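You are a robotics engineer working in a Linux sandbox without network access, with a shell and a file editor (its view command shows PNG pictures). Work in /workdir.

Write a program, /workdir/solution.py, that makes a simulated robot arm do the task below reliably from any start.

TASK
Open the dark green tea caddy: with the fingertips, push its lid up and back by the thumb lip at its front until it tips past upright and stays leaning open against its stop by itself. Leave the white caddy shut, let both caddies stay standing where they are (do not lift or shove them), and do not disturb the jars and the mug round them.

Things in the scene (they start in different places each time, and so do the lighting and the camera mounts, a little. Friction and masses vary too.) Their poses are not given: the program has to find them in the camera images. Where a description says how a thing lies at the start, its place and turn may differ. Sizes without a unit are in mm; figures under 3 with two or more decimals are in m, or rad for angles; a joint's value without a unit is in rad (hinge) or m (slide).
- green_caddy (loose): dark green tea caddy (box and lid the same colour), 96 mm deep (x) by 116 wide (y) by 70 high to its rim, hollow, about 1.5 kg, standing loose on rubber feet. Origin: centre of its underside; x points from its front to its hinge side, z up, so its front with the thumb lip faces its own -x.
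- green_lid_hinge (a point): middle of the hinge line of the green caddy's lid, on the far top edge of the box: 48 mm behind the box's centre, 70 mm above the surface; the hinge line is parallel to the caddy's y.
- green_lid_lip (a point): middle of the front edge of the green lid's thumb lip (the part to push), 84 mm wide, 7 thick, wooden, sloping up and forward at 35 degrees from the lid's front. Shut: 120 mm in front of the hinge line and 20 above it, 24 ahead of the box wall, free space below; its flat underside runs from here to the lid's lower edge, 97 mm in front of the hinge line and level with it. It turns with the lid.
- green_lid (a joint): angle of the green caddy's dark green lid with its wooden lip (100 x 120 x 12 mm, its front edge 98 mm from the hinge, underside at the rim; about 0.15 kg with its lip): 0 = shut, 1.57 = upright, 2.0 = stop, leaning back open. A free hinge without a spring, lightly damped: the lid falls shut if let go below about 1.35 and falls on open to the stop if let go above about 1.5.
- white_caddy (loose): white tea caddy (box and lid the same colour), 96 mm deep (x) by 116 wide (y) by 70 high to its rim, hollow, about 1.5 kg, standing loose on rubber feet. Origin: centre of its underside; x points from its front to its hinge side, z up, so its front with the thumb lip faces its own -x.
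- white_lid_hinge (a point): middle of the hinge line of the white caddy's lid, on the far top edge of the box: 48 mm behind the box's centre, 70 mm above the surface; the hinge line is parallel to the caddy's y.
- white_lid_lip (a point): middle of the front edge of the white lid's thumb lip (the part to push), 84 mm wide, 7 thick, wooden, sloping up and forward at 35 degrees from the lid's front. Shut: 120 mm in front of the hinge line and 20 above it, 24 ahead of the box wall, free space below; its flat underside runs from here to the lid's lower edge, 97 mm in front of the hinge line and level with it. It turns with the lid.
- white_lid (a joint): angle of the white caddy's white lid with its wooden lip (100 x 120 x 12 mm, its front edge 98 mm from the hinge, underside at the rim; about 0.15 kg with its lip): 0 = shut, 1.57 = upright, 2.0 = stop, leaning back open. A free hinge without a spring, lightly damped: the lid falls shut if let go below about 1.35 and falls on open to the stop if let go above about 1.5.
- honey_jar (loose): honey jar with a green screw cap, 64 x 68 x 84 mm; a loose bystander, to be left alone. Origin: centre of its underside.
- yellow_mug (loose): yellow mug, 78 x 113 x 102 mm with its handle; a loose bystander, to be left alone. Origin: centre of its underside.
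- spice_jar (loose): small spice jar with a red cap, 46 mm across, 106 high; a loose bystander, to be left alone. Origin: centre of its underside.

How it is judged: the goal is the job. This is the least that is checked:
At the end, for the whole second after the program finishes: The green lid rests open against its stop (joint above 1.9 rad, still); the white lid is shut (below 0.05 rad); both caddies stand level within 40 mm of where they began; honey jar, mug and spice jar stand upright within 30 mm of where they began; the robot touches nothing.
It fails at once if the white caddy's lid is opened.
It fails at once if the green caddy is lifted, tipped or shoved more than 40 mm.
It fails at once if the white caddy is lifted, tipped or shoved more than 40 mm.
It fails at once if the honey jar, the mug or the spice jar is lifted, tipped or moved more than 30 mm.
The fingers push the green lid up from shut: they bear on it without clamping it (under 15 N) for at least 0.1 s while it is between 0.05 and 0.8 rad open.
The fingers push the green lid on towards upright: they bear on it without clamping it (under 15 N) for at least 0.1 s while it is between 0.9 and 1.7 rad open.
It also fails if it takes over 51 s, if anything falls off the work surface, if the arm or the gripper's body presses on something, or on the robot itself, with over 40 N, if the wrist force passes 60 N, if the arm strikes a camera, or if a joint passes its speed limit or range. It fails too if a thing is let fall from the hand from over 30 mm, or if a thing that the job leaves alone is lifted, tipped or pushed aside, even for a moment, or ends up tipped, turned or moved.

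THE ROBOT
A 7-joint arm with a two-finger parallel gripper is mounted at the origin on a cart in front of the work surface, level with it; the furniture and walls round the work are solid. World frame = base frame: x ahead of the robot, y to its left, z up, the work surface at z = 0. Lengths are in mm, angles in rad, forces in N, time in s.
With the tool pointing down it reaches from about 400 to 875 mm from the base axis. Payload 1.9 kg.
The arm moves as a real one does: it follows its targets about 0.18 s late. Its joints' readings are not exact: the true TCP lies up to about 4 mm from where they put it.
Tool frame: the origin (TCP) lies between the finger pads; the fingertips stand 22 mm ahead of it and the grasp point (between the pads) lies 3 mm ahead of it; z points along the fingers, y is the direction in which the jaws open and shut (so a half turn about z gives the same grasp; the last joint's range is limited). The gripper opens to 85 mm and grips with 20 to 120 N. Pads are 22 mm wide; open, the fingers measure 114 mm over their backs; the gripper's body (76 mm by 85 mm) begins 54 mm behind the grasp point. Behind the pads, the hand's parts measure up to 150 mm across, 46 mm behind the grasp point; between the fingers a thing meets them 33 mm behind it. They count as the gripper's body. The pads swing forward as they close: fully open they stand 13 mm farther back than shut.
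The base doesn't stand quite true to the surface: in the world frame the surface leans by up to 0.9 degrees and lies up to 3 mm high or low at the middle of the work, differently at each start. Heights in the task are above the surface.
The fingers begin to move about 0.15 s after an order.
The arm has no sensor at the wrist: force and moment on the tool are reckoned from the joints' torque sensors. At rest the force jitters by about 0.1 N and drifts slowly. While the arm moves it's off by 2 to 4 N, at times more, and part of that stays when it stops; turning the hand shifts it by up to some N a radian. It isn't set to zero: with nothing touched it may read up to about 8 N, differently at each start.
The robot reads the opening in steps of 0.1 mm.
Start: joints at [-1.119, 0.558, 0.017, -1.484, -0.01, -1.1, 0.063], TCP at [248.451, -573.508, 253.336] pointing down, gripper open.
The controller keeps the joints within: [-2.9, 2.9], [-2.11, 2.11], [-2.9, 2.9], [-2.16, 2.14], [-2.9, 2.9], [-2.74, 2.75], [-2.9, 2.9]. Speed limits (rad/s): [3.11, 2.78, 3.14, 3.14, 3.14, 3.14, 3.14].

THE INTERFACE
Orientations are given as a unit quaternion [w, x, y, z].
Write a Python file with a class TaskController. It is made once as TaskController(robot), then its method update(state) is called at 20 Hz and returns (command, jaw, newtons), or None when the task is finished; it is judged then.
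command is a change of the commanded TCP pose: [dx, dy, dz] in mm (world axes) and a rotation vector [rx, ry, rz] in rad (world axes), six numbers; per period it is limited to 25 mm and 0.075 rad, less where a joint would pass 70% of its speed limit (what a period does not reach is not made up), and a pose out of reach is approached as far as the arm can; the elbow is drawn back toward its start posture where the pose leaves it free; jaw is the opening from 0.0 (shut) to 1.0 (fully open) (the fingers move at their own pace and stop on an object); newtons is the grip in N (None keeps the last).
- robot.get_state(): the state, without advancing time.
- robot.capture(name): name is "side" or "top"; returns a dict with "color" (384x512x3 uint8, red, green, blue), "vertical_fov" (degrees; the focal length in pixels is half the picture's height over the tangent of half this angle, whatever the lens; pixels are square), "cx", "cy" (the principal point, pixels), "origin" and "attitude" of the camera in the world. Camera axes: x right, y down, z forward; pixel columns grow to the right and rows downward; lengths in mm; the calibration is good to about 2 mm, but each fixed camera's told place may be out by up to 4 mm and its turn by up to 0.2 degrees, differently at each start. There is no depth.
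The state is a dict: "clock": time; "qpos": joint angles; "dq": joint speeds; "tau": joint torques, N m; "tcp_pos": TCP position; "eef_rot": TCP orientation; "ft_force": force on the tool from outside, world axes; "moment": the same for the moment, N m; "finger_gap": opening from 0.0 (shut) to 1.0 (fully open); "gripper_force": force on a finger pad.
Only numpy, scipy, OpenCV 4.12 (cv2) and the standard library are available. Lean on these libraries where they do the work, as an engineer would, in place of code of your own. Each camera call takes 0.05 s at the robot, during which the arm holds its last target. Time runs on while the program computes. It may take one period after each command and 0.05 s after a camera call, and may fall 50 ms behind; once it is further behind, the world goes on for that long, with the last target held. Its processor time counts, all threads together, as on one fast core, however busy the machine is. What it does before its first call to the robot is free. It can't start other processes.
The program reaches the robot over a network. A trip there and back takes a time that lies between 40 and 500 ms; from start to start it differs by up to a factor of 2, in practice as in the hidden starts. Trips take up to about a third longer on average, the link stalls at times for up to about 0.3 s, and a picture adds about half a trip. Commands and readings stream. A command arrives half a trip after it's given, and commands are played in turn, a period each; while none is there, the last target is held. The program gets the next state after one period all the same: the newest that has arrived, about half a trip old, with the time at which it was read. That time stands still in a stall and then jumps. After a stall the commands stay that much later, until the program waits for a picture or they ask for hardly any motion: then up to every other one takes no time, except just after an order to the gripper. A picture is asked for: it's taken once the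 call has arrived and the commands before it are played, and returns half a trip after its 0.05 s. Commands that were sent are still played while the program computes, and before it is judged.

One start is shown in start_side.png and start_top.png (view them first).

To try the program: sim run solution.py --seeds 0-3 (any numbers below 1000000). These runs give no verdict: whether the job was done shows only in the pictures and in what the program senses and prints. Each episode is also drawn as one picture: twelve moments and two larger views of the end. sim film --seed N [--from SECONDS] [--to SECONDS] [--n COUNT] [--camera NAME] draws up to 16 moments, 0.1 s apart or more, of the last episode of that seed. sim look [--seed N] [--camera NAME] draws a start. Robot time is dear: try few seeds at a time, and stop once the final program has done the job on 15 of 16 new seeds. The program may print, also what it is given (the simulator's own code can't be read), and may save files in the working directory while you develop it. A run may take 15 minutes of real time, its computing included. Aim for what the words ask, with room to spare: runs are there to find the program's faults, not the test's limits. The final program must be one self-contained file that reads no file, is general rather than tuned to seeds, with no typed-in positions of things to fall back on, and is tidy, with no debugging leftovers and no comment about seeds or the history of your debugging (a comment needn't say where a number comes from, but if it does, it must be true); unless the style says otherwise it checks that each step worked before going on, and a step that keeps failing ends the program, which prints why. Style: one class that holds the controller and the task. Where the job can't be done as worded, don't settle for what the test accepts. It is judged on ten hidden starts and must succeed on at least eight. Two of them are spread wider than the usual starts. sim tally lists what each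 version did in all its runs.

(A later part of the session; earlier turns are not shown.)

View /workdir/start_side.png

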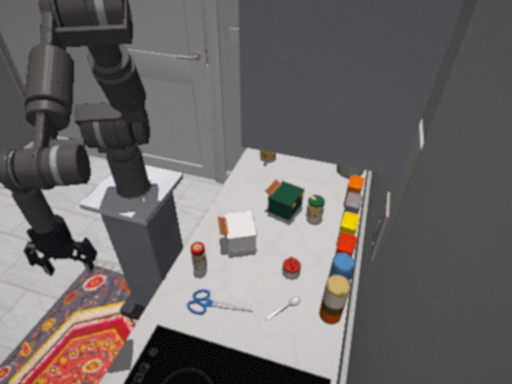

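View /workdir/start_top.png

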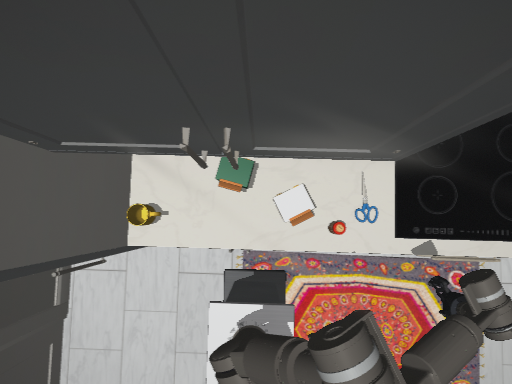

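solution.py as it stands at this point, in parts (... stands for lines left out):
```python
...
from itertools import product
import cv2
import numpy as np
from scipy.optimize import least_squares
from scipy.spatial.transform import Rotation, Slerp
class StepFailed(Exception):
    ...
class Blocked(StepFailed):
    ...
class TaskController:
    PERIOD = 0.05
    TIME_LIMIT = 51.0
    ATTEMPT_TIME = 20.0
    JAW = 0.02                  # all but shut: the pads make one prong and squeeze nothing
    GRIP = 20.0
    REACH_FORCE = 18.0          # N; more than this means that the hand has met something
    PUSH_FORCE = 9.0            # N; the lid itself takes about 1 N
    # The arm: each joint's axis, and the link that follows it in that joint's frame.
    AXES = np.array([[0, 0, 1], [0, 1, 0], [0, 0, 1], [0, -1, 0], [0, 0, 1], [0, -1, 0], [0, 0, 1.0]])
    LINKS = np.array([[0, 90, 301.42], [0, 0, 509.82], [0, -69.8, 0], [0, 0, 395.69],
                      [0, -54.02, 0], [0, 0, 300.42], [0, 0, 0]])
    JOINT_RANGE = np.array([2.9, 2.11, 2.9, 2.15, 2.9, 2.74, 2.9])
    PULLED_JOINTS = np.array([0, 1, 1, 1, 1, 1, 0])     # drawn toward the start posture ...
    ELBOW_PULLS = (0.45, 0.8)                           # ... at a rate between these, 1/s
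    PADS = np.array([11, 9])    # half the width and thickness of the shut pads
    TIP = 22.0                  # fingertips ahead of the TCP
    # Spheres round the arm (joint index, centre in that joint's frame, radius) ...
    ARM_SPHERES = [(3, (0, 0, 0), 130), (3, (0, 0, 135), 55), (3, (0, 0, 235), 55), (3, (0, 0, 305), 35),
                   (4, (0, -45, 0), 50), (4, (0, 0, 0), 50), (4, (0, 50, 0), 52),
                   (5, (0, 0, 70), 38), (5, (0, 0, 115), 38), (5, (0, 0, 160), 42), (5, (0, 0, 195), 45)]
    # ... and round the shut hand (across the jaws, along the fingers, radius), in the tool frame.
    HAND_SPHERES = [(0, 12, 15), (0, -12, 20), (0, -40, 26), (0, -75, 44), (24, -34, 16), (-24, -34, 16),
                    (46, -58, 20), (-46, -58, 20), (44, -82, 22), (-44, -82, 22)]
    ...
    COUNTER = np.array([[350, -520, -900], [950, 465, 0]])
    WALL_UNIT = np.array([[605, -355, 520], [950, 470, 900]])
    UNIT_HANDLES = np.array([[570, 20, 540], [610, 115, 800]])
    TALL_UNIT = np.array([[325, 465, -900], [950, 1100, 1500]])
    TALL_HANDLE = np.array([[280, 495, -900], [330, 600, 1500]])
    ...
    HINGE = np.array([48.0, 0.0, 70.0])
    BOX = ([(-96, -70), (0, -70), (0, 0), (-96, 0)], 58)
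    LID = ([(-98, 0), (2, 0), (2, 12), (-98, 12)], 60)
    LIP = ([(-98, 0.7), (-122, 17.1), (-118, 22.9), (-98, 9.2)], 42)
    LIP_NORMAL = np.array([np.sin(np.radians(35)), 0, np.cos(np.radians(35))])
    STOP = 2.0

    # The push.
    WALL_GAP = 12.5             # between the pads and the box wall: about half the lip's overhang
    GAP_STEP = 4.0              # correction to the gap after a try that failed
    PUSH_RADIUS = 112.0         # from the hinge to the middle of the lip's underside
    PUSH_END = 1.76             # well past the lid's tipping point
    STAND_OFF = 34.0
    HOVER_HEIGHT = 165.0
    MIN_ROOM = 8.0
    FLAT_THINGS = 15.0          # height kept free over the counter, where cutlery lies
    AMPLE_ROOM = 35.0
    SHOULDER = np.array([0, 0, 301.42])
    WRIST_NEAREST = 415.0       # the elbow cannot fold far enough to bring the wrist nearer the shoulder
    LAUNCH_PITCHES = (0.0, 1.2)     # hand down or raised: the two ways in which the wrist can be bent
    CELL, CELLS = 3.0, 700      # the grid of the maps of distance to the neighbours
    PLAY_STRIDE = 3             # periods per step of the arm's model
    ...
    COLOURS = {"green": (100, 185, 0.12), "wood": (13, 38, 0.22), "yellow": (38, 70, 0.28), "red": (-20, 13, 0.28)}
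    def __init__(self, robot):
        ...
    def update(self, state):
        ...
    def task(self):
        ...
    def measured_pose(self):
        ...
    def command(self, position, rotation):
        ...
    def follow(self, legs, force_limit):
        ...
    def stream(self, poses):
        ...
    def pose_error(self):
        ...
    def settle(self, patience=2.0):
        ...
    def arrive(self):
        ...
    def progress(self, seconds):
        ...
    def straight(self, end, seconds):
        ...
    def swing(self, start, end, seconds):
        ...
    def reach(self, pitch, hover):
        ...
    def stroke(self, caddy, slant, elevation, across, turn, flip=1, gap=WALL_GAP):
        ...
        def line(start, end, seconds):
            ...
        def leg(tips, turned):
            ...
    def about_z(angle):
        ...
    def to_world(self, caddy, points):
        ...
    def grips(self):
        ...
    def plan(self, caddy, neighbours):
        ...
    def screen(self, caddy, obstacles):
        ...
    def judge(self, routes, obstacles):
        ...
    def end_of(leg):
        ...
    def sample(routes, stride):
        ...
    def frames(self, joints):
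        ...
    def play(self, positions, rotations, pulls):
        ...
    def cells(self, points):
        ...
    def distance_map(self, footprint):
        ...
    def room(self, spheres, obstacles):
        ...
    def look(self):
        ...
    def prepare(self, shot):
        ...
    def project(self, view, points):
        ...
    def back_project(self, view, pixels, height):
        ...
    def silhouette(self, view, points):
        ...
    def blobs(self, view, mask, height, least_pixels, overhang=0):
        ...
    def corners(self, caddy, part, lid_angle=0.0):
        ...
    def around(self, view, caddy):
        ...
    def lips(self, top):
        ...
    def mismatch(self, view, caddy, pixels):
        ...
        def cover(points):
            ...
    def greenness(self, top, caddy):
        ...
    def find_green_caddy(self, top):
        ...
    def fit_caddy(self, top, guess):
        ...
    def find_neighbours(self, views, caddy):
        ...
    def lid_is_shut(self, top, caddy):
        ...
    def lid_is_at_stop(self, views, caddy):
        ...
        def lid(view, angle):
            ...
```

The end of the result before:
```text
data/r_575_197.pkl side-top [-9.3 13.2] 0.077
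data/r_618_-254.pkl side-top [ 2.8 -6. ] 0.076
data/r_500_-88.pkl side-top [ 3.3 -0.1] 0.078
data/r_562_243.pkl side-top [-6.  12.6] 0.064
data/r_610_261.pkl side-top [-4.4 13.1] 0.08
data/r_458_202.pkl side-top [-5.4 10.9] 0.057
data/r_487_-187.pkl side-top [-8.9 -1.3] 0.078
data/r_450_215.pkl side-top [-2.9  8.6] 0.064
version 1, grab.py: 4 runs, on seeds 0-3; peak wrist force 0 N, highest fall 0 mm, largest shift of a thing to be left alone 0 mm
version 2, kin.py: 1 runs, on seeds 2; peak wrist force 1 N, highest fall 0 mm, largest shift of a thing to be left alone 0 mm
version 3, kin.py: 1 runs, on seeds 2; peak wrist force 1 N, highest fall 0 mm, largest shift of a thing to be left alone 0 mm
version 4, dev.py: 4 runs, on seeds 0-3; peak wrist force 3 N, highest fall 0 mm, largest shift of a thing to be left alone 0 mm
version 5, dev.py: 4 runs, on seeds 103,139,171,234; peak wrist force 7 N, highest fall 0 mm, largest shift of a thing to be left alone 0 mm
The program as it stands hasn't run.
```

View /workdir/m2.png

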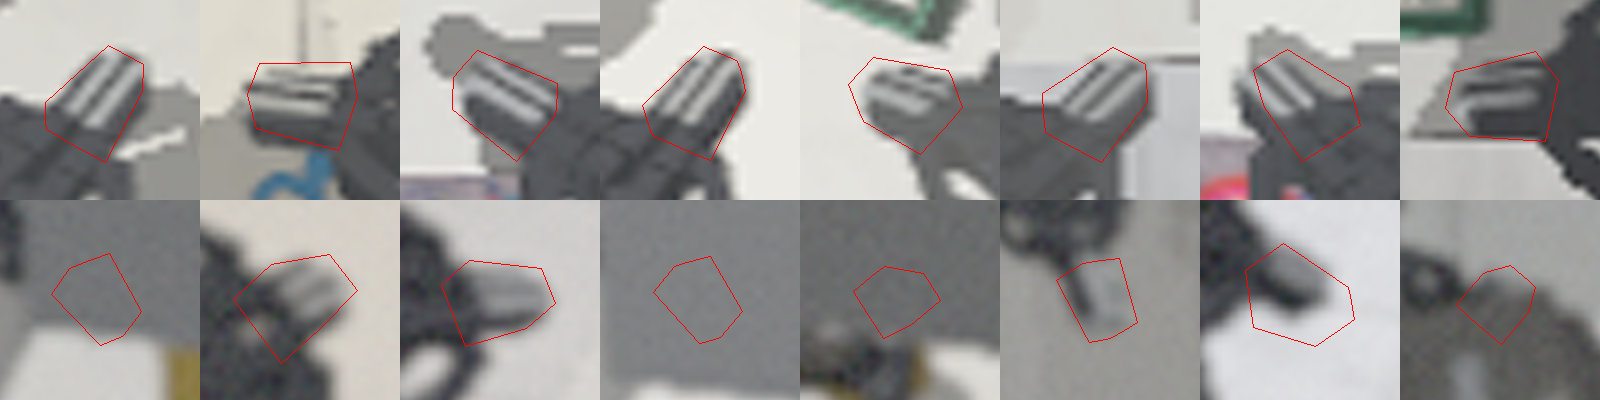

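```bash
cd /workdir; sed -i 's/PADS = np.array(\[11, 9\])    #/PADS = np.array([11, 11])   #/; s/WALL_GAP = 12.5/WALL_GAP = 12.0/' solution.py
for x in "miss 45" "wall -5"; do set -- $x; cat solution.py tail.py > dev_$1.py; cat >> dev_$1.py <<E
    def stroke(s,c,*a):
        if len(a)==6 and not hasattr(s,'spoilt'):
            s.spoilt=1; s.PUSH_RADIUS=112 if $2<0 else 155; r=super().stroke(c,*a[:5],$2); s.PUSH_RADIUS=112; return r
        return super().stroke(c,*a)
E
done; sim run dev_miss.py --seeds 82; sim run dev_wall.py --seeds 39; python ana.py 2
```

View /workdir/m1.png

```bash
cd /workdir; cat solution.py; awk 'length>120' solution.py
```

```text
seed 82: ran (35.45 s, 0.97 s of it while the program computed)
  peaks (forces smoothed over 0.04 s; joint_speed as a share of its limit): {'wrist_N': 1.56, 'joint_speed': 0.22}
  printed:
    Green caddy at (572, -44), turned 19 deg; the hand comes in at a slant of -45 deg, 26 deg steep.
    The lid is still shut.
    The green lid is open.
seed 82 drawn, picture: /workdir/pics/film_15_82.png
1 run
seed 39: ran (34.55 s, 1.07 s of it while the program computed)
  peaks (forces smoothed over 0.04 s; joint_speed as a share of its limit): {'wrist_N': 10.3, 'joint_speed': 0.12}
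  printed:
    Green caddy at (546, 7), turned 4 deg; the hand comes in at a slant of -60 deg, 20 deg steep.
    Backed out: the hand met something firm (10 N).
    The lid is still shut.
    The green lid is open.
seed 39 drawn, picture: /workdir/pics/film_16_39.png
1 run
data/r_572_-44.pkl marks [(9.4, 0.21), (13.0, 0.3), (19.3, 0.21), (21.3, 0.3), (25.3, 0.29), (31.6, 0.19), (33.6, 0.19)]
  room 34 q4 -2.050 dF reach 8.5 stroke 3.9 off path 6.1 gap 0.019 0.4
data/r_546_7.pkl marks [(9.5, 0.2), (13.1, 0.3), (20.4, 0.2), (24.3, 0.19), (30.5, 0.2), (32.5, 0.35)]
  room 33 q4 -2.034 dF reach 3.3 stroke 11.4 off path 5.0 gap 0.019 4.2
```

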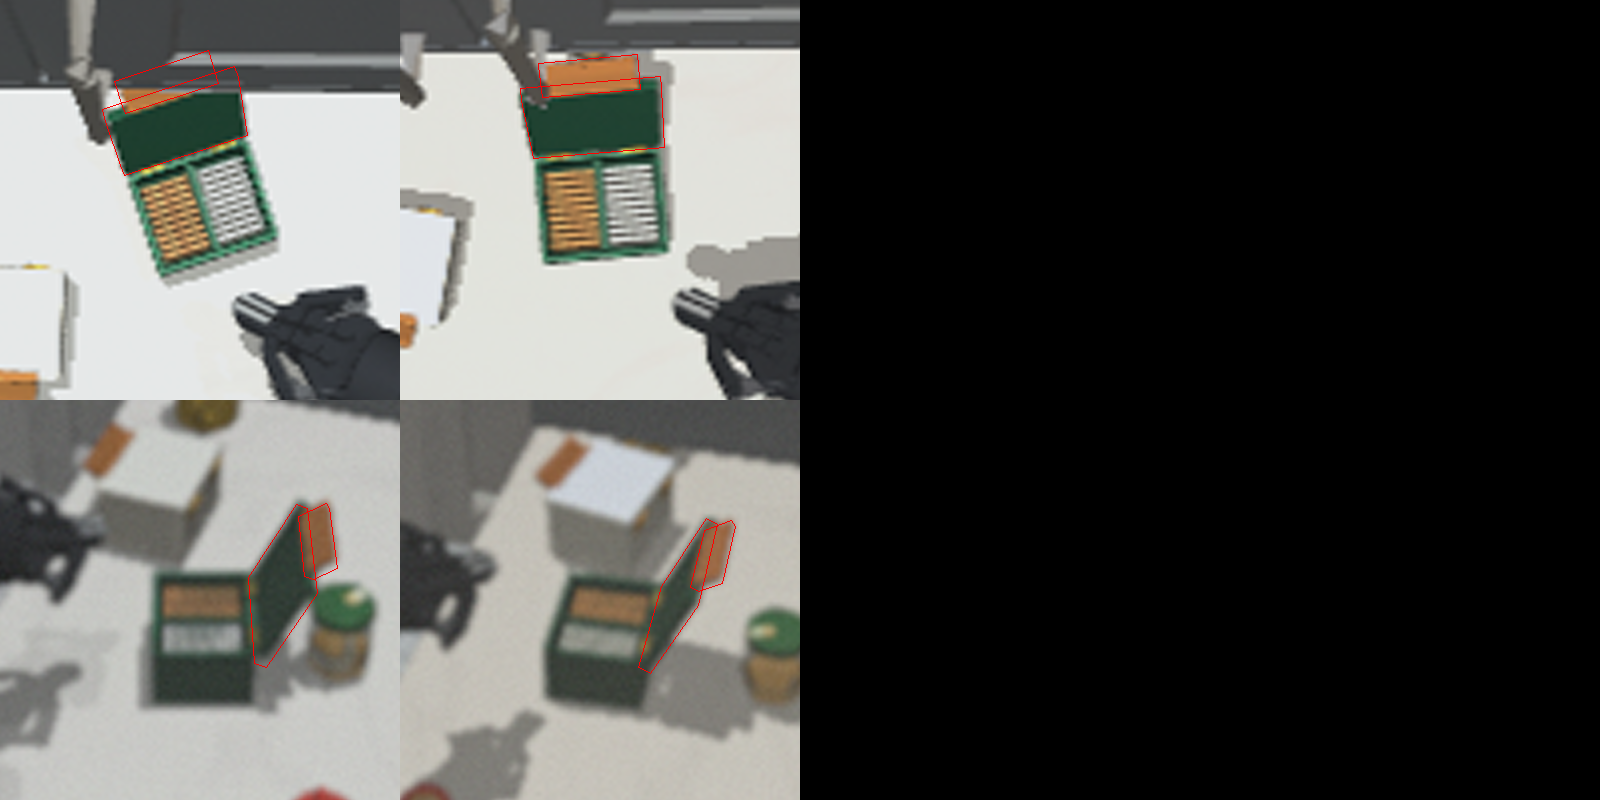

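```text
"""Open the green tea caddy by pushing its thumb lip up and over with the shut fingertips.

The arm cannot fold far enough to point straight at a near lip, so the hand comes in low and at a
slant. The program finds the caddy and its neighbours in the pictures, plays many slants through a
model of the arm, takes the one with most room, and then looks whether the lid has stayed open.
Lengths are in mm, angles in rad. A caddy's pose is (x, y, yaw).
"""
from itertools import product

import cv2
import numpy as np
from scipy.optimize import least_squares
from scipy.spatial.transform import Rotation, Slerp


class StepFailed(Exception):
    """A step did not work; the message says why."""


class Blocked(StepFailed):
    """The hand met something firm and has backed out."""


class TaskController:
    PERIOD = 0.05
    TIME_LIMIT = 51.0
    ATTEMPT_TIME = 20.0
    JAW = 0.02                  # all but shut: the pads make one prong and squeeze nothing
    GRIP = 20.0
    REACH_FORCE = 18.0          # N; more than this means that the hand has met something
    PUSH_FORCE = 9.0            # N; the lid itself takes about 1 N

    # The arm: each joint's axis, and the link that follows it in that joint's frame.
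    AXES = np.array([[0, 0, 1], [0, 1, 0], [0, 0, 1], [0, -1, 0], [0, 0, 1], [0, -1, 0], [0, 0, 1.0]])
    LINKS = np.array([[0, 90, 301.42], [0, 0, 509.82], [0, -69.8, 0], [0, 0, 395.69],
                      [0, -54.02, 0], [0, 0, 300.42], [0, 0, 0]])
    JOINT_RANGE = np.array([2.9, 2.11, 2.9, 2.15, 2.9, 2.74, 2.9])
    PULLED_JOINTS = np.array([0, 1, 1, 1, 1, 1, 0])     # drawn toward the start posture ...
    ELBOW_PULLS = (0.45, 0.8)                           # ... at a rate between these, 1/s
    PADS = np.array([11, 11])   # half the width and thickness of the shut pads
    TIP = 22.0                  # fingertips ahead of the TCP
    # Spheres round the arm (joint index, centre in that joint's frame, radius) ...
    ARM_SPHERES = [(3, (0, 0, 0), 130), (3, (0, 0, 135), 55), (3, (0, 0, 235), 55), (3, (0, 0, 305), 35),
                   (4, (0, -45, 0), 50), (4, (0, 0, 0), 50), (4, (0, 50, 0), 52),
                   (5, (0, 0, 70), 38), (5, (0, 0, 115), 38), (5, (0, 0, 160), 42), (5, (0, 0, 195), 45)]
    # ... and round the shut hand (across the jaws, along the fingers, radius), in the tool frame.
    HAND_SPHERES = [(0, 12, 15), (0, -12, 20), (0, -40, 26), (0, -75, 44), (24, -34, 16), (-24, -34, 16),
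                    (46, -58, 20), (-46, -58, 20), (44, -82, 22), (-44, -82, 22)]

    # Fixed furniture, as (low corner, high corner).
    COUNTER = np.array([[350, -520, -900], [950, 465, 0]])
    WALL_UNIT = np.array([[605, -355, 520], [950, 470, 900]])
    UNIT_HANDLES = np.array([[570, 20, 540], [610, 115, 800]])
    TALL_UNIT = np.array([[325, 465, -900], [950, 1100, 1500]])
    TALL_HANDLE = np.array([[280, 495, -900], [330, 600, 1500]])

    # The caddy in side view (x, z from the hinge line), with the half width of each part.
    HINGE = np.array([48.0, 0.0, 70.0])
    BOX = ([(-96, -70), (0, -70), (0, 0), (-96, 0)], 58)
    LID = ([(-98, 0), (2, 0), (2, 12), (-98, 12)], 60)
    LIP = ([(-98, 0.7), (-122, 17.1), (-118, 22.9), (-98, 9.2)], 42)
    LIP_NORMAL = np.array([np.sin(np.radians(35)), 0, np.cos(np.radians(35))])
    STOP = 2.0

    # The push.
    WALL_GAP = 12.0             # between the pads and the box wall: about half the lip's overhang
    GAP_STEP = 4.0              # correction to the gap after a try that failed
    PUSH_RADIUS = 112.0         # from the hinge to the middle of the lip's underside
    PUSH_END = 1.76             # well past the lid's tipping point
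    STAND_OFF = 34.0
    HOVER_HEIGHT = 165.0
    MIN_ROOM = 8.0
    FLAT_THINGS = 15.0          # height kept free over the counter, where cutlery lies
    AMPLE_ROOM = 35.0
    SHOULDER = np.array([0, 0, 301.42])
    WRIST_NEAREST = 415.0       # the elbow cannot fold far enough to bring the wrist nearer the shoulder
    LAUNCH_PITCHES = (0.0, 1.2)     # hand down or raised: the two ways in which the wrist can be bent
    CELL, CELLS = 3.0, 700      # the grid of the maps of distance to the neighbours
    PLAY_STRIDE = 3             # periods per step of the arm's model

    # Colours as (hue from, hue to, least saturation), hue in degrees.
    COLOURS = {"green": (100, 185, 0.12), "wood": (13, 38, 0.22), "yellow": (38, 70, 0.28), "red": (-20, 13, 0.28)}

    def __init__(self, robot):
        self.robot = robot
        self.state = robot.get_state()
        self.posture = np.array(self.state["qpos"])
        self.position, self.rotation = self.measured_pose()     # the commanded pose
        self.script = self.task()

    def update(self, state):
        self.state = state
        try:
            return next(self.script), self.JAW, self.GRIP
        except StopIteration:
            return None
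        except StepFailed as failure:
            print(f"Giving up: {failure}")
            return None

    # ---------------------------------------------------------------- the task

    def task(self):
        views = self.look()
        caddy = self.find_green_caddy(views["top"])
        grip, reach = self.plan(caddy, self.find_neighbours(views, caddy))
        print(f"Green caddy at ({caddy[0]:.0f}, {caddy[1]:.0f}), turned {np.degrees(caddy[2]):.0f} deg; "
              f"the hand comes in at a slant of {np.degrees(grip[0]):.0f} deg, {np.degrees(grip[1]):.0f} deg steep.")
        yield from self.follow([reach], self.REACH_FORCE)

        gap = self.WALL_GAP
        while self.state["clock"] < self.TIME_LIMIT - self.ATTEMPT_TIME:
            stroke = self.stroke(caddy, *grip, gap)
            yield from self.stream(self.straight(self.end_of(stroke[-1]), 0.4))
            try:
                yield from self.follow(stroke, self.PUSH_FORCE)
                gap -= self.GAP_STEP            # should the lid still be shut, the tip has missed the lip
            except Blocked as failure:
                print(f"Backed out: {failure}.")
                gap += self.GAP_STEP

            views = self.look()
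            if self.lid_is_shut(views["top"], caddy):
                print("The lid is still shut.")
                planned, caddy = caddy, self.fit_caddy(views["top"], caddy)
                if np.linalg.norm(caddy[:2] - planned[:2]) > self.MIN_ROOM:
                    raise StepFailed("the caddy has moved too far for the planned stroke")
            elif self.lid_is_at_stop(views, caddy):
                print("The green lid is open.")
                return
            else:
                print("The lid is up, but not at its stop.")
        raise StepFailed("the lid is not open, and no time is left for another try")

    # ---------------------------------------------------------------- motion

    def measured_pose(self):
        return np.array(self.state["tcp_pos"]), Rotation.from_quat(self.state["eef_rot"], scalar_first=True)

    def command(self, position, rotation):
        step = np.r_[position - self.position, (rotation * self.rotation.inv()).as_rotvec()]
        self.position, self.rotation = position, rotation
        return step

    def follow(self, legs, force_limit):
        """Move along the legs, making sure of each; if the hand meets something firm, back out the way it came."""
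        trail = [(self.position, self.rotation)]
        for leg in legs:
            at_rest, pressed = np.array(self.state["ft_force"]), 0
            for pose in zip(*leg):
                force = np.linalg.norm(self.state["ft_force"] - at_rest)
                pressed = pressed + 1 if force > force_limit else 0
                if pressed >= 2:
                    yield from self.stream(reversed(trail))
                    yield from self.arrive()
                    raise Blocked(f"the hand met something firm ({force:.0f} N)")
                trail.append(pose)
                yield self.command(*pose)
            yield from self.arrive()

    def stream(self, poses):
        for pose in poses:
            yield self.command(*pose)

    def pose_error(self):
        position, rotation = self.measured_pose()
        return np.linalg.norm(position - self.position), (rotation * self.rotation.inv()).magnitude()

    def settle(self, patience=2.0):
        """Hold still until the arm rests on its target; tell whether it got there."""
        steady = 0
        for _ in range(round(patience / self.PERIOD)):
            yield np.zeros(6)
            distance, angle = self.pose_error()
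            steady = steady + 1 if distance < 2.5 and angle < 0.02 else 0
            if steady >= 4:
                return True
        return False

    def arrive(self):
        """Make sure that the arm is on its target, making up once for motion the controller has dropped."""
        if (yield from self.settle()):
            return
        target = self.position, self.rotation
        distance, angle = self.pose_error()
        self.position, self.rotation = self.measured_pose()
        if distance < 25 and angle < 0.15:
            yield from self.stream(self.straight(target, 0.6))
            if (yield from self.settle()):
                return
        raise StepFailed(f"the arm stopped {distance:.0f} mm and {angle:.2f} rad from its target")

    # ---------------------------------------------------------------- paths

    def progress(self, seconds):
        """From 0 to 1, a value per period, starting and stopping gently."""
        t = np.linspace(0, 1, round(seconds / self.PERIOD) + 1)[1:]
        return t - np.sin(2 * np.pi * t) / (2 * np.pi)

    def straight(self, end, seconds):
        """Poses on the straight way from the commanded pose to another."""
        share = self.progress(seconds).clip(0, 1)
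        turn = Slerp([0, 1], Rotation.concatenate([self.rotation, end[1]]))
        return zip(self.position + np.outer(share, end[0] - self.position), turn(share))

    def swing(self, start, end, seconds):
        """Carry the wrist round the base on an arc while the hand tilts and twists to its new attitude."""
        reach = self.LINKS[5]
        ends, attitudes = [], []
        for position, rotation in (start, end):
            x, y, z = position - rotation.apply(reach)
            ends.append(np.array([np.hypot(x, y), np.arctan2(y, x), z]))
            attitudes.append(self.about_z(-ends[-1][1]) * rotation)
        share = self.progress(seconds)
        radius, bearing, height = (ends[0] + np.outer(share, ends[1] - ends[0])).T
        tilt = Rotation.align_vectors(attitudes[1].apply([0, 0, 1]), attitudes[0].apply([0, 0, 1]))[0]
        twist = ((tilt * attitudes[0]).inv() * attitudes[1]).as_rotvec()[2]
        rotations = (self.about_z(bearing) * Rotation.from_rotvec(np.outer(share, tilt.as_rotvec()))
                     * attitudes[0] * self.about_z(share * twist))
        wrist = np.c_[radius * np.cos(bearing), radius * np.sin(bearing), height]
        return wrist + rotations.apply(reach), rotations

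    def reach(self, pitch, hover):
        """Draw in beside the counter, pitching the hand outward in the arm's plane, then swing to the hover pose."""
        frames = self.frames(self.posture[None])
        wrist, wrist_axis = frames[5][0][0], frames[5][1][0] @ self.AXES[5]
        rotation = Rotation.from_rotvec(pitch * wrist_axis) * Rotation.from_matrix(frames[7][1][0])
        wrist = np.r_[wrist[:2] * 510 / np.hypot(*wrist[:2]), 190 + 300 * np.cos(pitch)]
        launch = wrist + rotation.apply(self.LINKS[5]), rotation
        first, second = self.swing((self.position, self.rotation), launch, 2.4), self.swing(launch, hover, 5.8)
        return np.vstack([first[0], second[0]]), Rotation.concatenate([first[1], second[1]])

    def stroke(self, caddy, slant, elevation, across, turn, flip=1, gap=WALL_GAP):
        """The legs from the hover pose down to the lip, over the top, and back to the hover pose.

        The hand lies `slant` to the left of the caddy's front and `elevation` above level, with its tip
        `across` to the left of the lip's middle; while it pushes it turns by `turn` about the vertical.
        """
        level = np.array([-np.cos(slant), np.sin(slant), 0])
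        fingers = -(level * np.cos(elevation) + [0, 0, np.sin(elevation)])
        jaws = flip * np.cross(fingers, self.LIP_NORMAL)        # the flat of the pads faces the lip
        jaws /= np.linalg.norm(jaws)
        hand = np.c_[np.cross(jaws, fingers), jaws, fingers]

        # The tip waits below the lip. A steep or sideways hand keeps lower and farther out, for its knuckles' sake.
        gap += np.interp(np.degrees(abs(slant)), [70, 90], [0, 3]) + np.interp(np.degrees(elevation), [35, 50], [0, 2])
        ahead = -self.BOX[0][0][0] + gap + np.abs(hand[0, :2]) @ self.PADS
        below = 12 + 30 * elevation
        ready = np.array([-ahead, across, -below])
        outside = ready + self.STAND_OFF * level
        hover = np.r_[outside[:2], self.HOVER_HEIGHT - self.HINGE[2]]

        # It rises along the wall, then circles the hinge while drawing in to the middle of the lip.
        first = -np.arctan2(below, ahead)
        angle = first + self.progress(6.0) * (self.PUSH_END - first)
        radius = np.interp(angle, [0.25, 0.9], [ahead, self.PUSH_RADIUS]) / np.cos(np.minimum(angle, 0))
        arc = np.c_[-radius * np.cos(angle), np.full_like(angle, across), radius * np.sin(angle)]

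        def line(start, end, seconds):
            return start + np.outer(self.progress(seconds), end - start)

        def leg(tips, turned):
            rotations = self.about_z(np.full(len(tips), caddy[2]) + turned) * Rotation.from_matrix(hand)
            return self.to_world(caddy, tips) - rotations.apply([0, 0, self.TIP]), rotations

        return [leg(np.vstack([line(hover, outside, 1.8), line(outside, ready, 1.2)]), 0),
                leg(arc, turn * np.maximum(angle, 0) / self.PUSH_END),
                leg(line(arc[-1], hover, 1.8), turn * (1 - self.progress(1.8)))]

    @staticmethod
    def about_z(angle):
        return Rotation.from_rotvec(np.multiply.outer(angle, [0, 0, 1]))

    def to_world(self, caddy, points):
        """From the caddy's axes, with the origin on its hinge, to the world."""
        return self.about_z(caddy[2]).apply(points + self.HINGE) + [caddy[0], caddy[1], 0]

    # ---------------------------------------------------------------- planning

    def grips(self):
        """Ways to hold the hand at the lip, as arguments of stroke(), each with a cost in mm of room."""
        for slant, elevation in product(range(-95, 96, 5), range(20, 51, 6)):
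            side, size = np.sign(slant) or 1, abs(slant)
            if elevation > np.interp(size, [40, 60, 75, 85, 95], [50, 44, 38, 34, 26]):
                continue                # any steeper, and the knuckles would catch on the lip
            cost = 0.6 * max(elevation - 32, 0) + 0.2 * max(size - 60, 0) + 0.8 * max(size - 80, 0)
            spots = [np.interp(size, [40, 85], [24, 31])]       # at the near end of the lip
< truncated lines 288-296 >
...height) for footprint, height in neighbours]
        hopeful = self.screen(caddy, obstacles)
        best_score, best = -np.inf, None
        for first in range(0, min(len(hopeful), 320), 40):
            if hopeful[first][0] < best_score + 5:
                break
            choices = [(cost, (*grip, flip), pitch) for (_, cost, grip), flip, pitch
                       in product(hopeful[first:first + 40], (1, -1), self.LAUNCH_PITCHES)]
            strokes = [self.stroke(caddy, *grip) for _, grip, _ in choices]
            routes = [[self.reach(pitch, self.end_of(stroke[-1]))] + stroke
                      for (*_, pitch), stroke in zip(choices, strokes)]
            scores = self.judge(routes, obstacles) - [cost for cost, *_ in choices]
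            if scores.max() > best_score:
                index = scores.argmax()
                best_score, best = scores[index], (choices[index][1], routes[index][0])
        if best is None:
            raise StepFailed("the hand has no way to the lip that keeps clear of everything")
        return best

    def screen(self, caddy, obstacles):
        """Drop the grips that fail for the hand alone; give (best possible score, cost, grip), best first."""
        grips, costs = zip(*self.grips())
        positions, rotations = self.sample([self.stroke(caddy, *grip) for grip in grips], 4 * self.PLAY_STRIDE)
        wrists = positions - rotations @ self.LINKS[5]
        in_reach = np.linalg.norm(wrists - self.SHOULDER, axis=2).min(axis=1) > self.WRIST_NEAREST
        spheres = [(positions + rotations @ np.array([0.0, y, z]), radius) for y, z, radius in self.HAND_SPHERES]
        room = self.room(spheres + [(wrists, 40)], obstacles)
        scores = np.minimum(room, self.AMPLE_ROOM) - costs
        return [(scores[i], costs[i], grips[i]) for i in np.argsort(-scores) if in_reach[i] and room[i] > self.MIN_ROOM]

    def judge(self, routes, obstacles):
        """Score routes by their room, less a toll for straining the arm; -inf where the arm cannot follow.

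        The pull on the elbow is known only roughly, so each route has to work with a weak and a strong pull.
        """
        positions, rotations = self.sample(routes, self.PLAY_STRIDE)
        step_time = self.PLAY_STRIDE * self.PERIOD
        pulls = np.repeat(self.ELBOW_PULLS, len(routes))
        joints = self.play(np.vstack([positions] * 2), np.vstack([rotations] * 2), pulls * step_time)
        frames = [(origin.reshape(len(joints), -1, 3), axes.reshape(len(joints), -1, 3, 3))
                  for origin, axes in self.frames(joints.reshape(-1, 7))]
        spheres = self.ARM_SPHERES + [(7, (0, y, z), radius) for y, z, radius in self.HAND_SPHERES]
        room = self.room([(frames[i][0] + frames[i][1] @ np.array(at, float), radius) for i, at, radius in spheres],
                         obstacles)
        speed = np.abs(np.diff(joints, axis=1)).max(axis=(1, 2)) / step_time
        to_limit = (self.JOINT_RANGE - np.abs(joints)).min(axis=(1, 2))
        toll = 150 * np.maximum(0.07 - to_limit, 0) + 8 * np.maximum(speed - 1.3, 0)
        usable = (room > self.MIN_ROOM) & (speed < 1.9) & (to_limit > 0.015)
        scores = np.where(usable, np.minimum(room, self.AMPLE_ROOM) - toll, -np.inf).reshape(2, -1).min(axis=0)
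        spread = np.abs(joints[:len(routes)] - joints[len(routes):]).max(axis=(1, 2))
        return scores - 20 * np.maximum(spread - 0.3, 0)

    @staticmethod
    def end_of(leg):
        return leg[0][-1], leg[1][-1]

    @staticmethod
    def sample(routes, stride):
        """Positions and rotation matrices along routes of equal length."""
        return (np.array([np.vstack([leg[0] for leg in route])[::stride] for route in routes]),
                np.array([np.vstack([leg[1].as_matrix() for leg in route])[::stride] for route in routes]))

    def frames(self, joints):
        """Origins and axes of the seven joints' frames and of the tool, for rows of joint angles."""
        origin, axes = np.zeros((len(joints), 3)), np.eye(3)
        frames = []
        for angle, axis, link in zip(joints.T, self.AXES, self.LINKS):
            axes = axes @ Rotation.from_rotvec(np.outer(angle, axis)).as_matrix()
            frames.append((origin, axes))
            origin = origin + axes @ link
        return frames + [(origin, axes * [-1, -1, 1])]

    def play(self, positions, rotations, pulls):
        """Predict the joints along many paths at once, given each path's pull on the elbow per step."""
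        joints = np.tile(self.state["qpos"], (len(positions), 1))
        history = []
        for position, rotation in zip(positions.swapaxes(0, 1), rotations.swapaxes(0, 1)):
            *frames, (tcp, tool) = self.frames(joints)
            spins = np.stack([axes @ axis for (_, axes), axis in zip(frames, self.AXES)], axis=2)
            levers = np.stack([tcp - origin for origin, _ in frames], axis=2) / 1000
            jacobian = np.hstack([np.cross(spins, levers, axis=1), spins])
            turn = rotation @ tool.swapaxes(1, 2)
            miss = np.hstack([(position - tcp) / 1000, (turn - turn.swapaxes(1, 2))[:, [2, 0, 1], [1, 2, 0]] / 2])
            pull = pulls[:, None] * self.PULLED_JOINTS * (self.posture - joints)
            weights = np.linalg.solve(jacobian @ jacobian.swapaxes(1, 2) + 1e-5 * np.eye(6),
                                      miss[..., None] - jacobian @ pull[..., None])
            joints = joints + pull + (jacobian.swapaxes(1, 2) @ weights)[..., 0]
            history.append(joints)
        return np.stack(history, axis=1)

    def cells(self, points):
        return np.clip(np.rint(points[..., :2] / self.CELL).astype(np.int32) + self.CELLS // 2, 0, self.CELLS - 1)

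    def distance_map(self, footprint):
        free = np.ones((self.CELLS, self.CELLS), np.uint8)
        cv2.fillConvexPoly(free, cv2.convexHull(self.cells(footprint)), 0)
        return self.CELL * cv2.distanceTransform(free, cv2.DIST_L2, 5)

    def room(self, spheres, obstacles):
        """Least distance along each path from spheres (centres by path and step, radius) to anything else."""
        room = np.inf
        for centres, radius in spheres:
            nearest = np.where(centres[..., 2] - radius > self.FLAT_THINGS, np.inf, 0)
            for low, high in (self.WALL_UNIT, self.UNIT_HANDLES, self.TALL_UNIT, self.TALL_HANDLE):
                outside = centres - np.clip(centres, low, high)
                nearest = np.minimum(nearest, np.sqrt(np.einsum("psi,psi->ps", outside, outside)))
            cells = self.cells(centres)
            for beside, height in obstacles:
                above = np.maximum(centres[..., 2] - height, 0)
                nearest = np.minimum(nearest, np.hypot(beside[cells[..., 1], cells[..., 0]], above))
            room = np.minimum(room, nearest.min(axis=1) - radius)
        return room

    # ---------------------------------------------------------------- vision

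    def look(self):
        return {name: self.prepare(self.robot.capture(name)) for name in ("top", "side")}

    def prepare(self, shot):
        """Add to a picture its camera model, the part the wall unit hides, and a mask for each colour."""
        view = dict(shot)
        picture = shot["color"].astype(np.float32)
        view["focal"] = len(picture) / 2 / np.tan(np.radians(shot["vertical_fov"]) / 2)
        view["turn"] = Rotation.from_quat(shot["attitude"], scalar_first=True)
        view["hidden"] = np.logical_or(*(self.silhouette(view, np.array(list(product(*box.T))))
                                         for box in (self.WALL_UNIT, self.UNIT_HANDLES)))
        counter = self.silhouette(view, np.array(list(product(*self.COUNTER.T[:2], [0])))) & ~view["hidden"]

        # Take out the haze, and balance the colours on the white counter.
        picture = np.maximum(picture - 0.8 * np.percentile(picture, 0.5), 0)
        picture /= np.percentile(picture[counter], 70, axis=0)
        hue, saturation, value = cv2.split(cv2.cvtColor(picture.astype(np.float32), cv2.COLOR_RGB2HSV))
        for name, (low, high, least) in self.COLOURS.items():
            view[name] = ((hue - low) % 360 < high - low) & (saturation > least) & (saturation * value > 0.03)
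        return view

    def project(self, view, points):
        seen = view["turn"].inv().apply(points - view["origin"])
        return view["focal"] * seen[:, :2] / seen[:, 2:] + [view["cx"], view["cy"]]

    def back_project(self, view, pixels, height):
        rays = view["turn"].apply(np.c_[(pixels - [view["cx"], view["cy"]]) / view["focal"], np.ones(len(pixels))])
        return view["origin"] + rays * (height - view["origin"][2]) / rays[:, 2:]

    def silhouette(self, view, points):
        mask = np.zeros(view["color"].shape[:2], np.uint8)
        cv2.fillConvexPoly(mask, cv2.convexHull(np.rint(self.project(view, points)).astype(np.int32)), 1)
        return mask > 0

    def blobs(self, view, mask, height, least_pixels, overhang=0):
        """Patches of a mask that lie over the counter at the given height, as world points."""
        count, labels, stats, _ = cv2.connectedComponentsWithStats(mask.astype(np.uint8))
        found = []
        for label in range(1, count):
            if stats[label, cv2.CC_STAT_AREA] >= least_pixels:
                points = self.back_project(view, np.argwhere(labels == label)[:, ::-1], height)
                centre = points.mean(axis=0)[:2]
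                if np.all((centre > self.COUNTER[0, :2] - overhang) & (centre < self.COUNTER[1, :2])):
                    found.append(points)
        return found

    def corners(self, caddy, part, lid_angle=0.0):
        profile, half_width = part
        points = np.array([(x, y, z) for x, z in profile for y in (-half_width, half_width)], float)
        return self.to_world(caddy, Rotation.from_euler("y", lid_angle).apply(points))

    def around(self, view, caddy):
        """The shut caddy's place in a picture, with a margin."""
        outline = self.silhouette(view, np.vstack([self.corners(caddy, part) for part in (self.BOX, self.LID, self.LIP)]))
        return cv2.dilate(outline.astype(np.uint8), np.ones((11, 11), np.uint8)) > 0

    def lips(self, top):
        """The caddy pose that each wooden lip in the top picture suggests, for a caddy facing the robot."""
        height, poses = 86, []
        pixel_area = ((top["origin"][2] - height) / top["focal"]) ** 2
        for points in self.blobs(top, top["wood"], height, 60, overhang=25):
            centre = points.mean(axis=0)[:2]
            spread, axes = np.linalg.eigh(np.cov(points[:, :2].T))
            width, length = np.sqrt(12 * spread)
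            solid = len(points) * pixel_area > 0.75 * width * length
            if solid and width < 40 and 60 < length < 110:
                inward = axes[:, 0] * np.sign(axes[:, 0] @ centre)
                poses.append(np.r_[centre + 62 * inward, np.arctan2(inward[1], inward[0])])
        return poses

    def mismatch(self, view, caddy, pixels):
        """Differences at the given pixels between the shut green caddy's outline and the colours seen."""
        def cover(points):
            hull = cv2.convexHull(self.project(view, points).astype(np.float32), returnPoints=False)[:, 0]
            outline = self.project(view, points)[hull]
            edges = np.roll(outline, -1, axis=0) - outline
            normals = edges[:, ::-1] * [-1, 1] / np.linalg.norm(edges, axis=1, keepdims=True)
            depth = (pixels @ normals.T - np.sum(normals * outline, axis=1)).min(axis=1)
            return np.clip(0.5 + depth / 2, 0, 1)

        lip = cover(self.corners(caddy, self.LIP))
        body = cover(np.vstack([self.corners(caddy, self.BOX), self.corners(caddy, self.LID)])) * (1 - lip)
        at = pixels[:, 1], pixels[:, 0]
        return np.r_[body - view["green"][at], lip - view["wood"][at]]

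    def greenness(self, top, caddy):
        """The share of green where the shut lid would be, leaving out its edges."""
        lid = self.corners(caddy, self.LID)
        return top["green"][self.silhouette(top, 0.7 * lid + 0.3 * lid.mean(axis=0))].mean()

    def find_green_caddy(self, top):
        guess = max(self.lips(top), key=lambda pose: self.greenness(top, pose), default=None)
        if guess is None or self.greenness(top, guess) < 0.4:
            raise StepFailed("no shut green caddy is in sight")
        return self.fit_caddy(top, guess)

    def fit_caddy(self, top, guess):
        pixels = np.argwhere(self.around(top, guess) & ~top["hidden"])[:, ::-1]
        fit = least_squares(lambda pose: self.mismatch(top, pose, pixels), guess, x_scale=[1, 1, 0.02], max_nfev=30)
        if np.sum(fit.fun ** 2) > 0.15 * len(pixels):
            raise StepFailed("the green patch does not have a caddy's shape")
        return fit.x

    def find_neighbours(self, views, caddy):
        """Footprint and height of the white caddy, the mug and the jars."""
        top, side = views["top"], views["side"]
        white = [(np.vstack([self.corners(pose, self.LID), self.corners(pose, self.LIP)]), 93)
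                 for pose in self.lips(top) if np.linalg.norm(pose[:2] - caddy[:2]) > 60]
        mug = [(points, 102) for points in self.blobs(top, top["yellow"], 102, 40)]
        spice = [(points, 106) for points in self.blobs(top, top["red"], 106, 25)]
        for name, found in (("white caddy", white), ("mug", mug), ("spice jar", spice)):
            if not found:
                print(f"The {name} is not in sight.")
        # The honey jar often stands under the wall unit, where only the side camera sees its green cap.
        honey = [(points, 84) for view in (top, side)
                 for points in self.blobs(view, view["green"] & ~self.around(view, caddy), 84, 25)]
        return white + mug + spice + honey

    def lid_is_shut(self, top, caddy):
        lip = top["wood"][self.silhouette(top, self.corners(caddy, self.LIP))].mean()
        return lip > 0.3 or self.greenness(top, caddy) > 0.85

    def lid_is_at_stop(self, views, caddy):
        """Whether a raised lid shows where only one that leans on its stop can, if a camera sees that place."""
        def lid(view, angle):
            return np.logical_or(*(self.silhouette(view, self.corners(caddy, part, angle)) for part in (self.LID, self.LIP)))

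        shares = []
        for view in views.values():
            place = lid(view, self.STOP) & ~lid(view, np.pi / 2) & ~self.around(view, caddy) & ~view["hidden"]
            if place.sum() >= 25:
                shares.append((view["green"] | view["wood"])[place].mean())
        if not shares:
            print("The wall unit hides the lid's stop from both cameras.")
        return max(shares, default=1) > 0.5
        outline = self.silhouette(view, np.vstack([self.corners(caddy, part) for part in (self.BOX, self.LID, self.LIP)]))
            return np.logical_or(*(self.silhouette(view, self.corners(caddy, part, angle)) for part in (self.LID, self.LIP)))
```

```bash
cd /workdir; python - <<'E'
import re
s=open('solution.py').read()
def rep(a,b):
    global s
    assert a in s,a
    s=s.replace(a,b)
def between(a,b,new):
    global s
    i=s.index(a);j=s.index(b,i) if b else len(s);s=s[:i]+new+s[j:]
between('class StepFailed','class TaskController','')
rep('class TaskController:\n','class TaskController:\n    """Runs the task as a generator of commands. A step that fails for good raises RuntimeError with the reason."""\n\n')
s=s.replace('StepFailed','RuntimeError')
rep('''        yield from self.follow([reach], self.REACH_FORCE)
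''','''        if not (yield from self.follow([reach], self.REACH_FORCE)):
            raise RuntimeError("the way to the caddy is blocked")
''')
between('            try:\n                yield from self.follow(stroke','            views = self.look()\n            if self.lid','''            unhindered = yield from self.follow(stroke, self.PUSH_FORCE)
            # Should another try be needed, the tip has either missed the lip or met the box.
            gap += -self.GAP_STEP if unhindered else self.GAP_STEP

''')
rep('''"""Move along the legs, making sure of each; if the hand meets something firm, back out the way it came."""''','''"""Move along the legs and return True; if the hand meets something firm, back out and return False."""''')
rep('''                    yield from self.stream(reversed(trail))
                    yield from self.arrive()
                    raise Blocked(f"the hand met something firm ({force:.0f} N)")
''','''                    print(f"The hand met something firm ({force:.0f} N) and backs out.")
                    yield from self.stream(reversed(trail))
                    yield from self.arrive()
                    return False
''')
rep('''            yield from self.arrive()

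    def stream''','''            yield from self.arrive()
        return True

    def stream''')
s=re.sub(r'\bgrips\b','approaches',s);s=re.sub(r'\bgrip\b','approach',s)
rep('''        print(f"Green caddy at ({caddy[0]:.0f}, {caddy[1]:.0f}), turned {np.degrees(caddy[2]):.0f} deg; "
              f"the hand comes in at a slant of {np.degrees(approach[0]):.0f} deg, {np.degrees(approach[1]):.0f} deg steep.")''',
'''        yaw, slant, elevation = np.degrees([caddy[2], *approach[:2]])
        print(f"Green caddy at ({caddy[0]:.0f}, {caddy[1]:.0f}), turned {yaw:.0f} deg; "
              f"the hand comes in at a slant of {slant:.0f} deg, {elevation:.0f} deg steep.")''')
rep('wrist[:2] * 510 / np.hypot(*wrist[:2]), 190 + 300 * np.cos(pitch)]','wrist[:2] * self.LAUNCH_RADIUS / np.hypot(*wrist[:2]),\n                      self.LAUNCH_HEIGHT + self.LINKS[5, 2] * np.cos(pitch)]')
between('    # The push.\n','    # Colours as','''    # The push.
    WALL_GAP = 12.0             # between the pads and the box wall: about half the lip's overhang
    GAP_STEP = 4.0              # correction to the gap after a try that failed
    PUSH_RADIUS = 112.0         # from the hinge to the middle of the lip's underside
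    PUSH_END = 1.76             # well past the lid's tipping point
    STAND_OFF = 34.0            # the tip comes down this far back from its place under the lip
    HOVER_HEIGHT = 165.0        # of the tip before and after the push

    # Planning.
    MIN_ROOM = 8.0              # a route with less room than this is refused
    AMPLE_ROOM = 35.0           # more room than this earns a route nothing
    FLAT_THINGS = 15.0          # height kept free over the counter, where cutlery lies
    SHOULDER = np.array([0, 0, 301.42])
    WRIST_NEAREST = 415.0       # the elbow cannot fold far enough to bring the wrist nearer the shoulder
    LAUNCH_RADIUS = 510.0       # of the wrist, where the swing over the counter starts
    LAUNCH_HEIGHT = 190.0       # of the TCP there
    LAUNCH_PITCHES = (0.0, 1.2)     # hand down or raised: the two ways in which the wrist can be bent
    BATCH, BATCHES = 40, 8      # approaches are played through the arm's model in batches, the best first
    PLAY_STRIDE = 3             # periods per step of the arm's model
    CELL, CELLS = 3.0, 700      # the grid of the maps of distance to the neighbours

''')
rep('range(0, min(len(hopeful), 320), 40)','range(0, min(len(hopeful), self.BATCH * self.BATCHES), self.BATCH)');rep('first:first + 40]','first:first + self.BATCH]')
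rep('''                break
            choices''','''                break                   # none of the rest can be much better
            choices''')
rep('''        return [(scores[i], costs[i], approaches[i]) for i in np.argsort(-scores) if in_reach[i] and room[i] > self.MIN_ROOM]''','''        return [(scores[i], costs[i], approaches[i]) for i in np.argsort(-scores)
                if in_reach[i] and room[i] > self.MIN_ROOM]''')
rep('''        positions, rotations = self.sample([self.stroke(caddy, *approach) for approach in approaches], 4 * self.PLAY_STRIDE)''','''        strokes = [self.stroke(caddy, *approach) for approach in approaches]
        positions, rotations = self.sample(strokes, 4 * self.PLAY_STRIDE)''')
rep('''        outline = self.silhouette(view, np.vstack([self.corners(caddy, part) for part in (self.BOX, self.LID, self.LIP)]))
        return cv2.dilate(outline.astype''','''        points = np.vstack([self.corners(caddy, part) for part in (self.BOX, self.LID, self.LIP)])
        return cv2.dilate(self.silhouette(view, points).astype''')
rep('''            return np.logical_or(*(self.silhouette(view, self.corners(caddy, part, angle)) for part in (self.LID, self.LIP)))''','''            return (self.silhouette(view, self.corners(caddy, self.LID, angle))
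                    | self.silhouette(view, self.corners(caddy, self.LIP, angle)))''')
rep('    ATTEMPT_TIME = 20.0\n','    ATTEMPT_TIME = 20.0         # enough for a push, backing out of it, and a look\n')
open('solution.py','w').write(s)
E
awk 'length>120' solution.py; sed -n '/def approaches/,/def screen/p' solution.py; sim run solution.py --seeds 1000-1003 --film
```

```text
    def approaches(self):
        """Ways to hold the hand at the lip, as arguments of stroke(), each with a cost in mm of room."""
        for slant, elevation in product(range(-95, 96, 5), range(20, 51, 6)):
            side, size = np.sign(slant) or 1, abs(slant)
            if elevation > np.interp(size, [40, 60, 75, 85, 95], [50, 44, 38, 34, 26]):
                continue                # any steeper, and the knuckles would catch on the lip
            cost = 0.6 * max(elevation - 32, 0) + 0.2 * max(size - 60, 0) + 0.8 * max(size - 80, 0)
            spots = [np.interp(size, [40, 85], [24, 31])]       # at the near end of the lip
            if size <= 50 and size + elevation <= 80:           # a low, frontal hand can reach along it
                spots += [0, -24]
            for spot, turn in product(spots, {0, min(size, 35)}):
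                approach = np.radians(slant), np.radians(elevation), side * spot, np.radians(side * turn)
                yield approach, cost + 0.03 * turn

    def plan(self, caddy, neighbours):
        """Find the stroke, and the way to it, that the arm can follow with most room."""
        obstacles = [(self.distance_map(footprint), height) for footprint, height in neighbours]
        hopeful = self.screen(caddy, obstacles)
        best_score, best = -np.inf, None
        for first in range(0, min(len(hopeful), self.BATCH * self.BATCHES), self.BATCH):
            if hopeful[first][0] < best_score + 5:
                break                   # none of the rest can be much better
            choices = [(cost, (*approach, flip), pitch) for (_, cost, approach), flip, pitch
                       in product(hopeful[first:first + self.BATCH], (1, -1), self.LAUNCH_PITCHES)]
            strokes = [self.stroke(caddy, *approach) for _, approach, _ in choices]
            routes = [[self.reach(pitch, self.end_of(stroke[-1]))] + stroke
                      for (*_, pitch), stroke in zip(choices, strokes)]
            scores = self.judge(routes, obstacles) - [cost for cost, *_ in choices]
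            if scores.max() > best_score:
                index = scores.argmax()
                best_score, best = scores[index], (choices[index][1], routes[index][0])
        if best is None:
            raise RuntimeError("the hand has no way to the lip that keeps clear of everything")
        return best

    def screen(self, caddy, obstacles):
seed 1000: ran (24.03 s, 1.18 s of it while the program computed)
  peaks (forces smoothed over 0.04 s; joint_speed as a share of its limit): {'wrist_N': 2.78, 'joint_speed': 0.49}
  printed:
    Green caddy at (579, -266), turned -22 deg; the hand comes in at a slant of 50 deg, 26 deg steep.
    The green lid is open.
seed 1001: ran (24.53 s, 1.67 s of it while the program computed)
  peaks (forces smoothed over 0.04 s; joint_speed as a share of its limit): {'wrist_N': 1.41, 'joint_speed': 0.29}
  printed:
    Green caddy at (651, 89), turned 4 deg; the hand comes in at a slant of 40 deg, 38 deg steep.
    The green lid is open.
seed 1002: ran (23.3 s, 0.91 s of it while the program computed)
  peaks (forces smoothed over 0.04 s; joint_speed as a share of its limit): {'wrist_N': 1.91, 'joint_speed': 0.14}
  printed:
    Green caddy at (501, -175), turned -6 deg; the hand comes in at a slant of -50 deg, 20 deg steep.
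    The green lid is open.
seed 1003: ran (23.72 s, 1.05 s of it while the program computed)
  peaks (forces smoothed over 0.04 s; joint_speed as a share of its limit): {'wrist_N': 2.37, 'joint_speed': 0.13}
  printed:
    Green caddy at (526, 257), turned 21 deg; the hand comes in at a slant of -65 deg, 20 deg steep.
    The green lid is open.
seed 1000 drawn, picture: /workdir/pics/film_20_1000.png
seed 1001 drawn, picture: /workdir/pics/film_20_1001.png
seed 1002 drawn, picture: /workdir/pics/film_20_1002.png
seed 1003 drawn, picture: /workdir/pics/film_20_1003.png
4 run
```

View /workdir/pics/film_20_1000.png

```bash
cd /workdir; sim film --seed 1000 --from 12.5 --to 20 --n 12 --camera side
```

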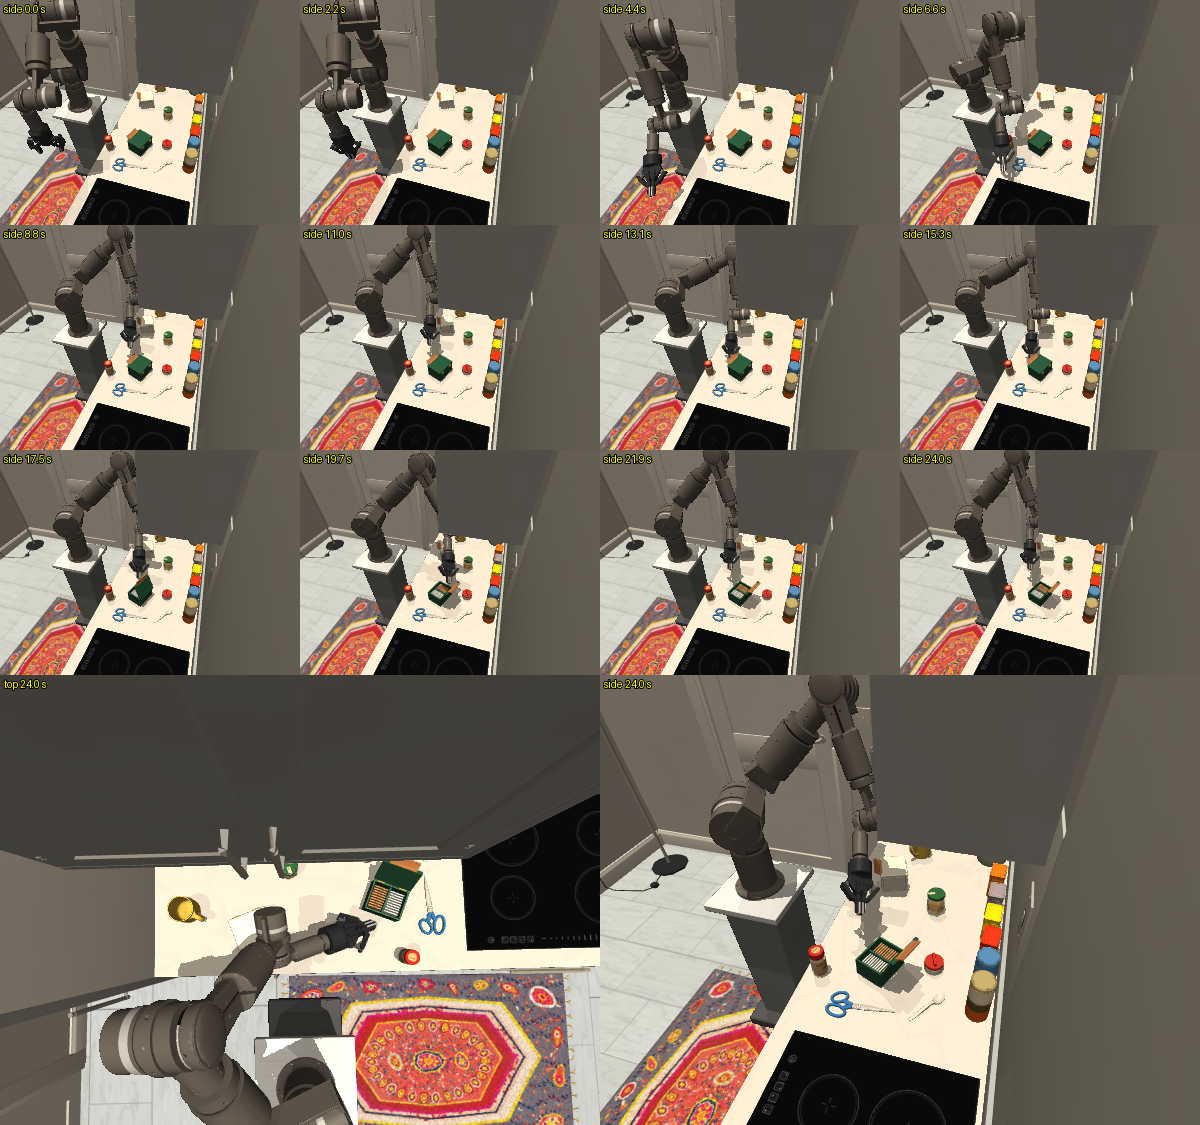

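```text
picture: /workdir/pics/part_0_1000.png
```

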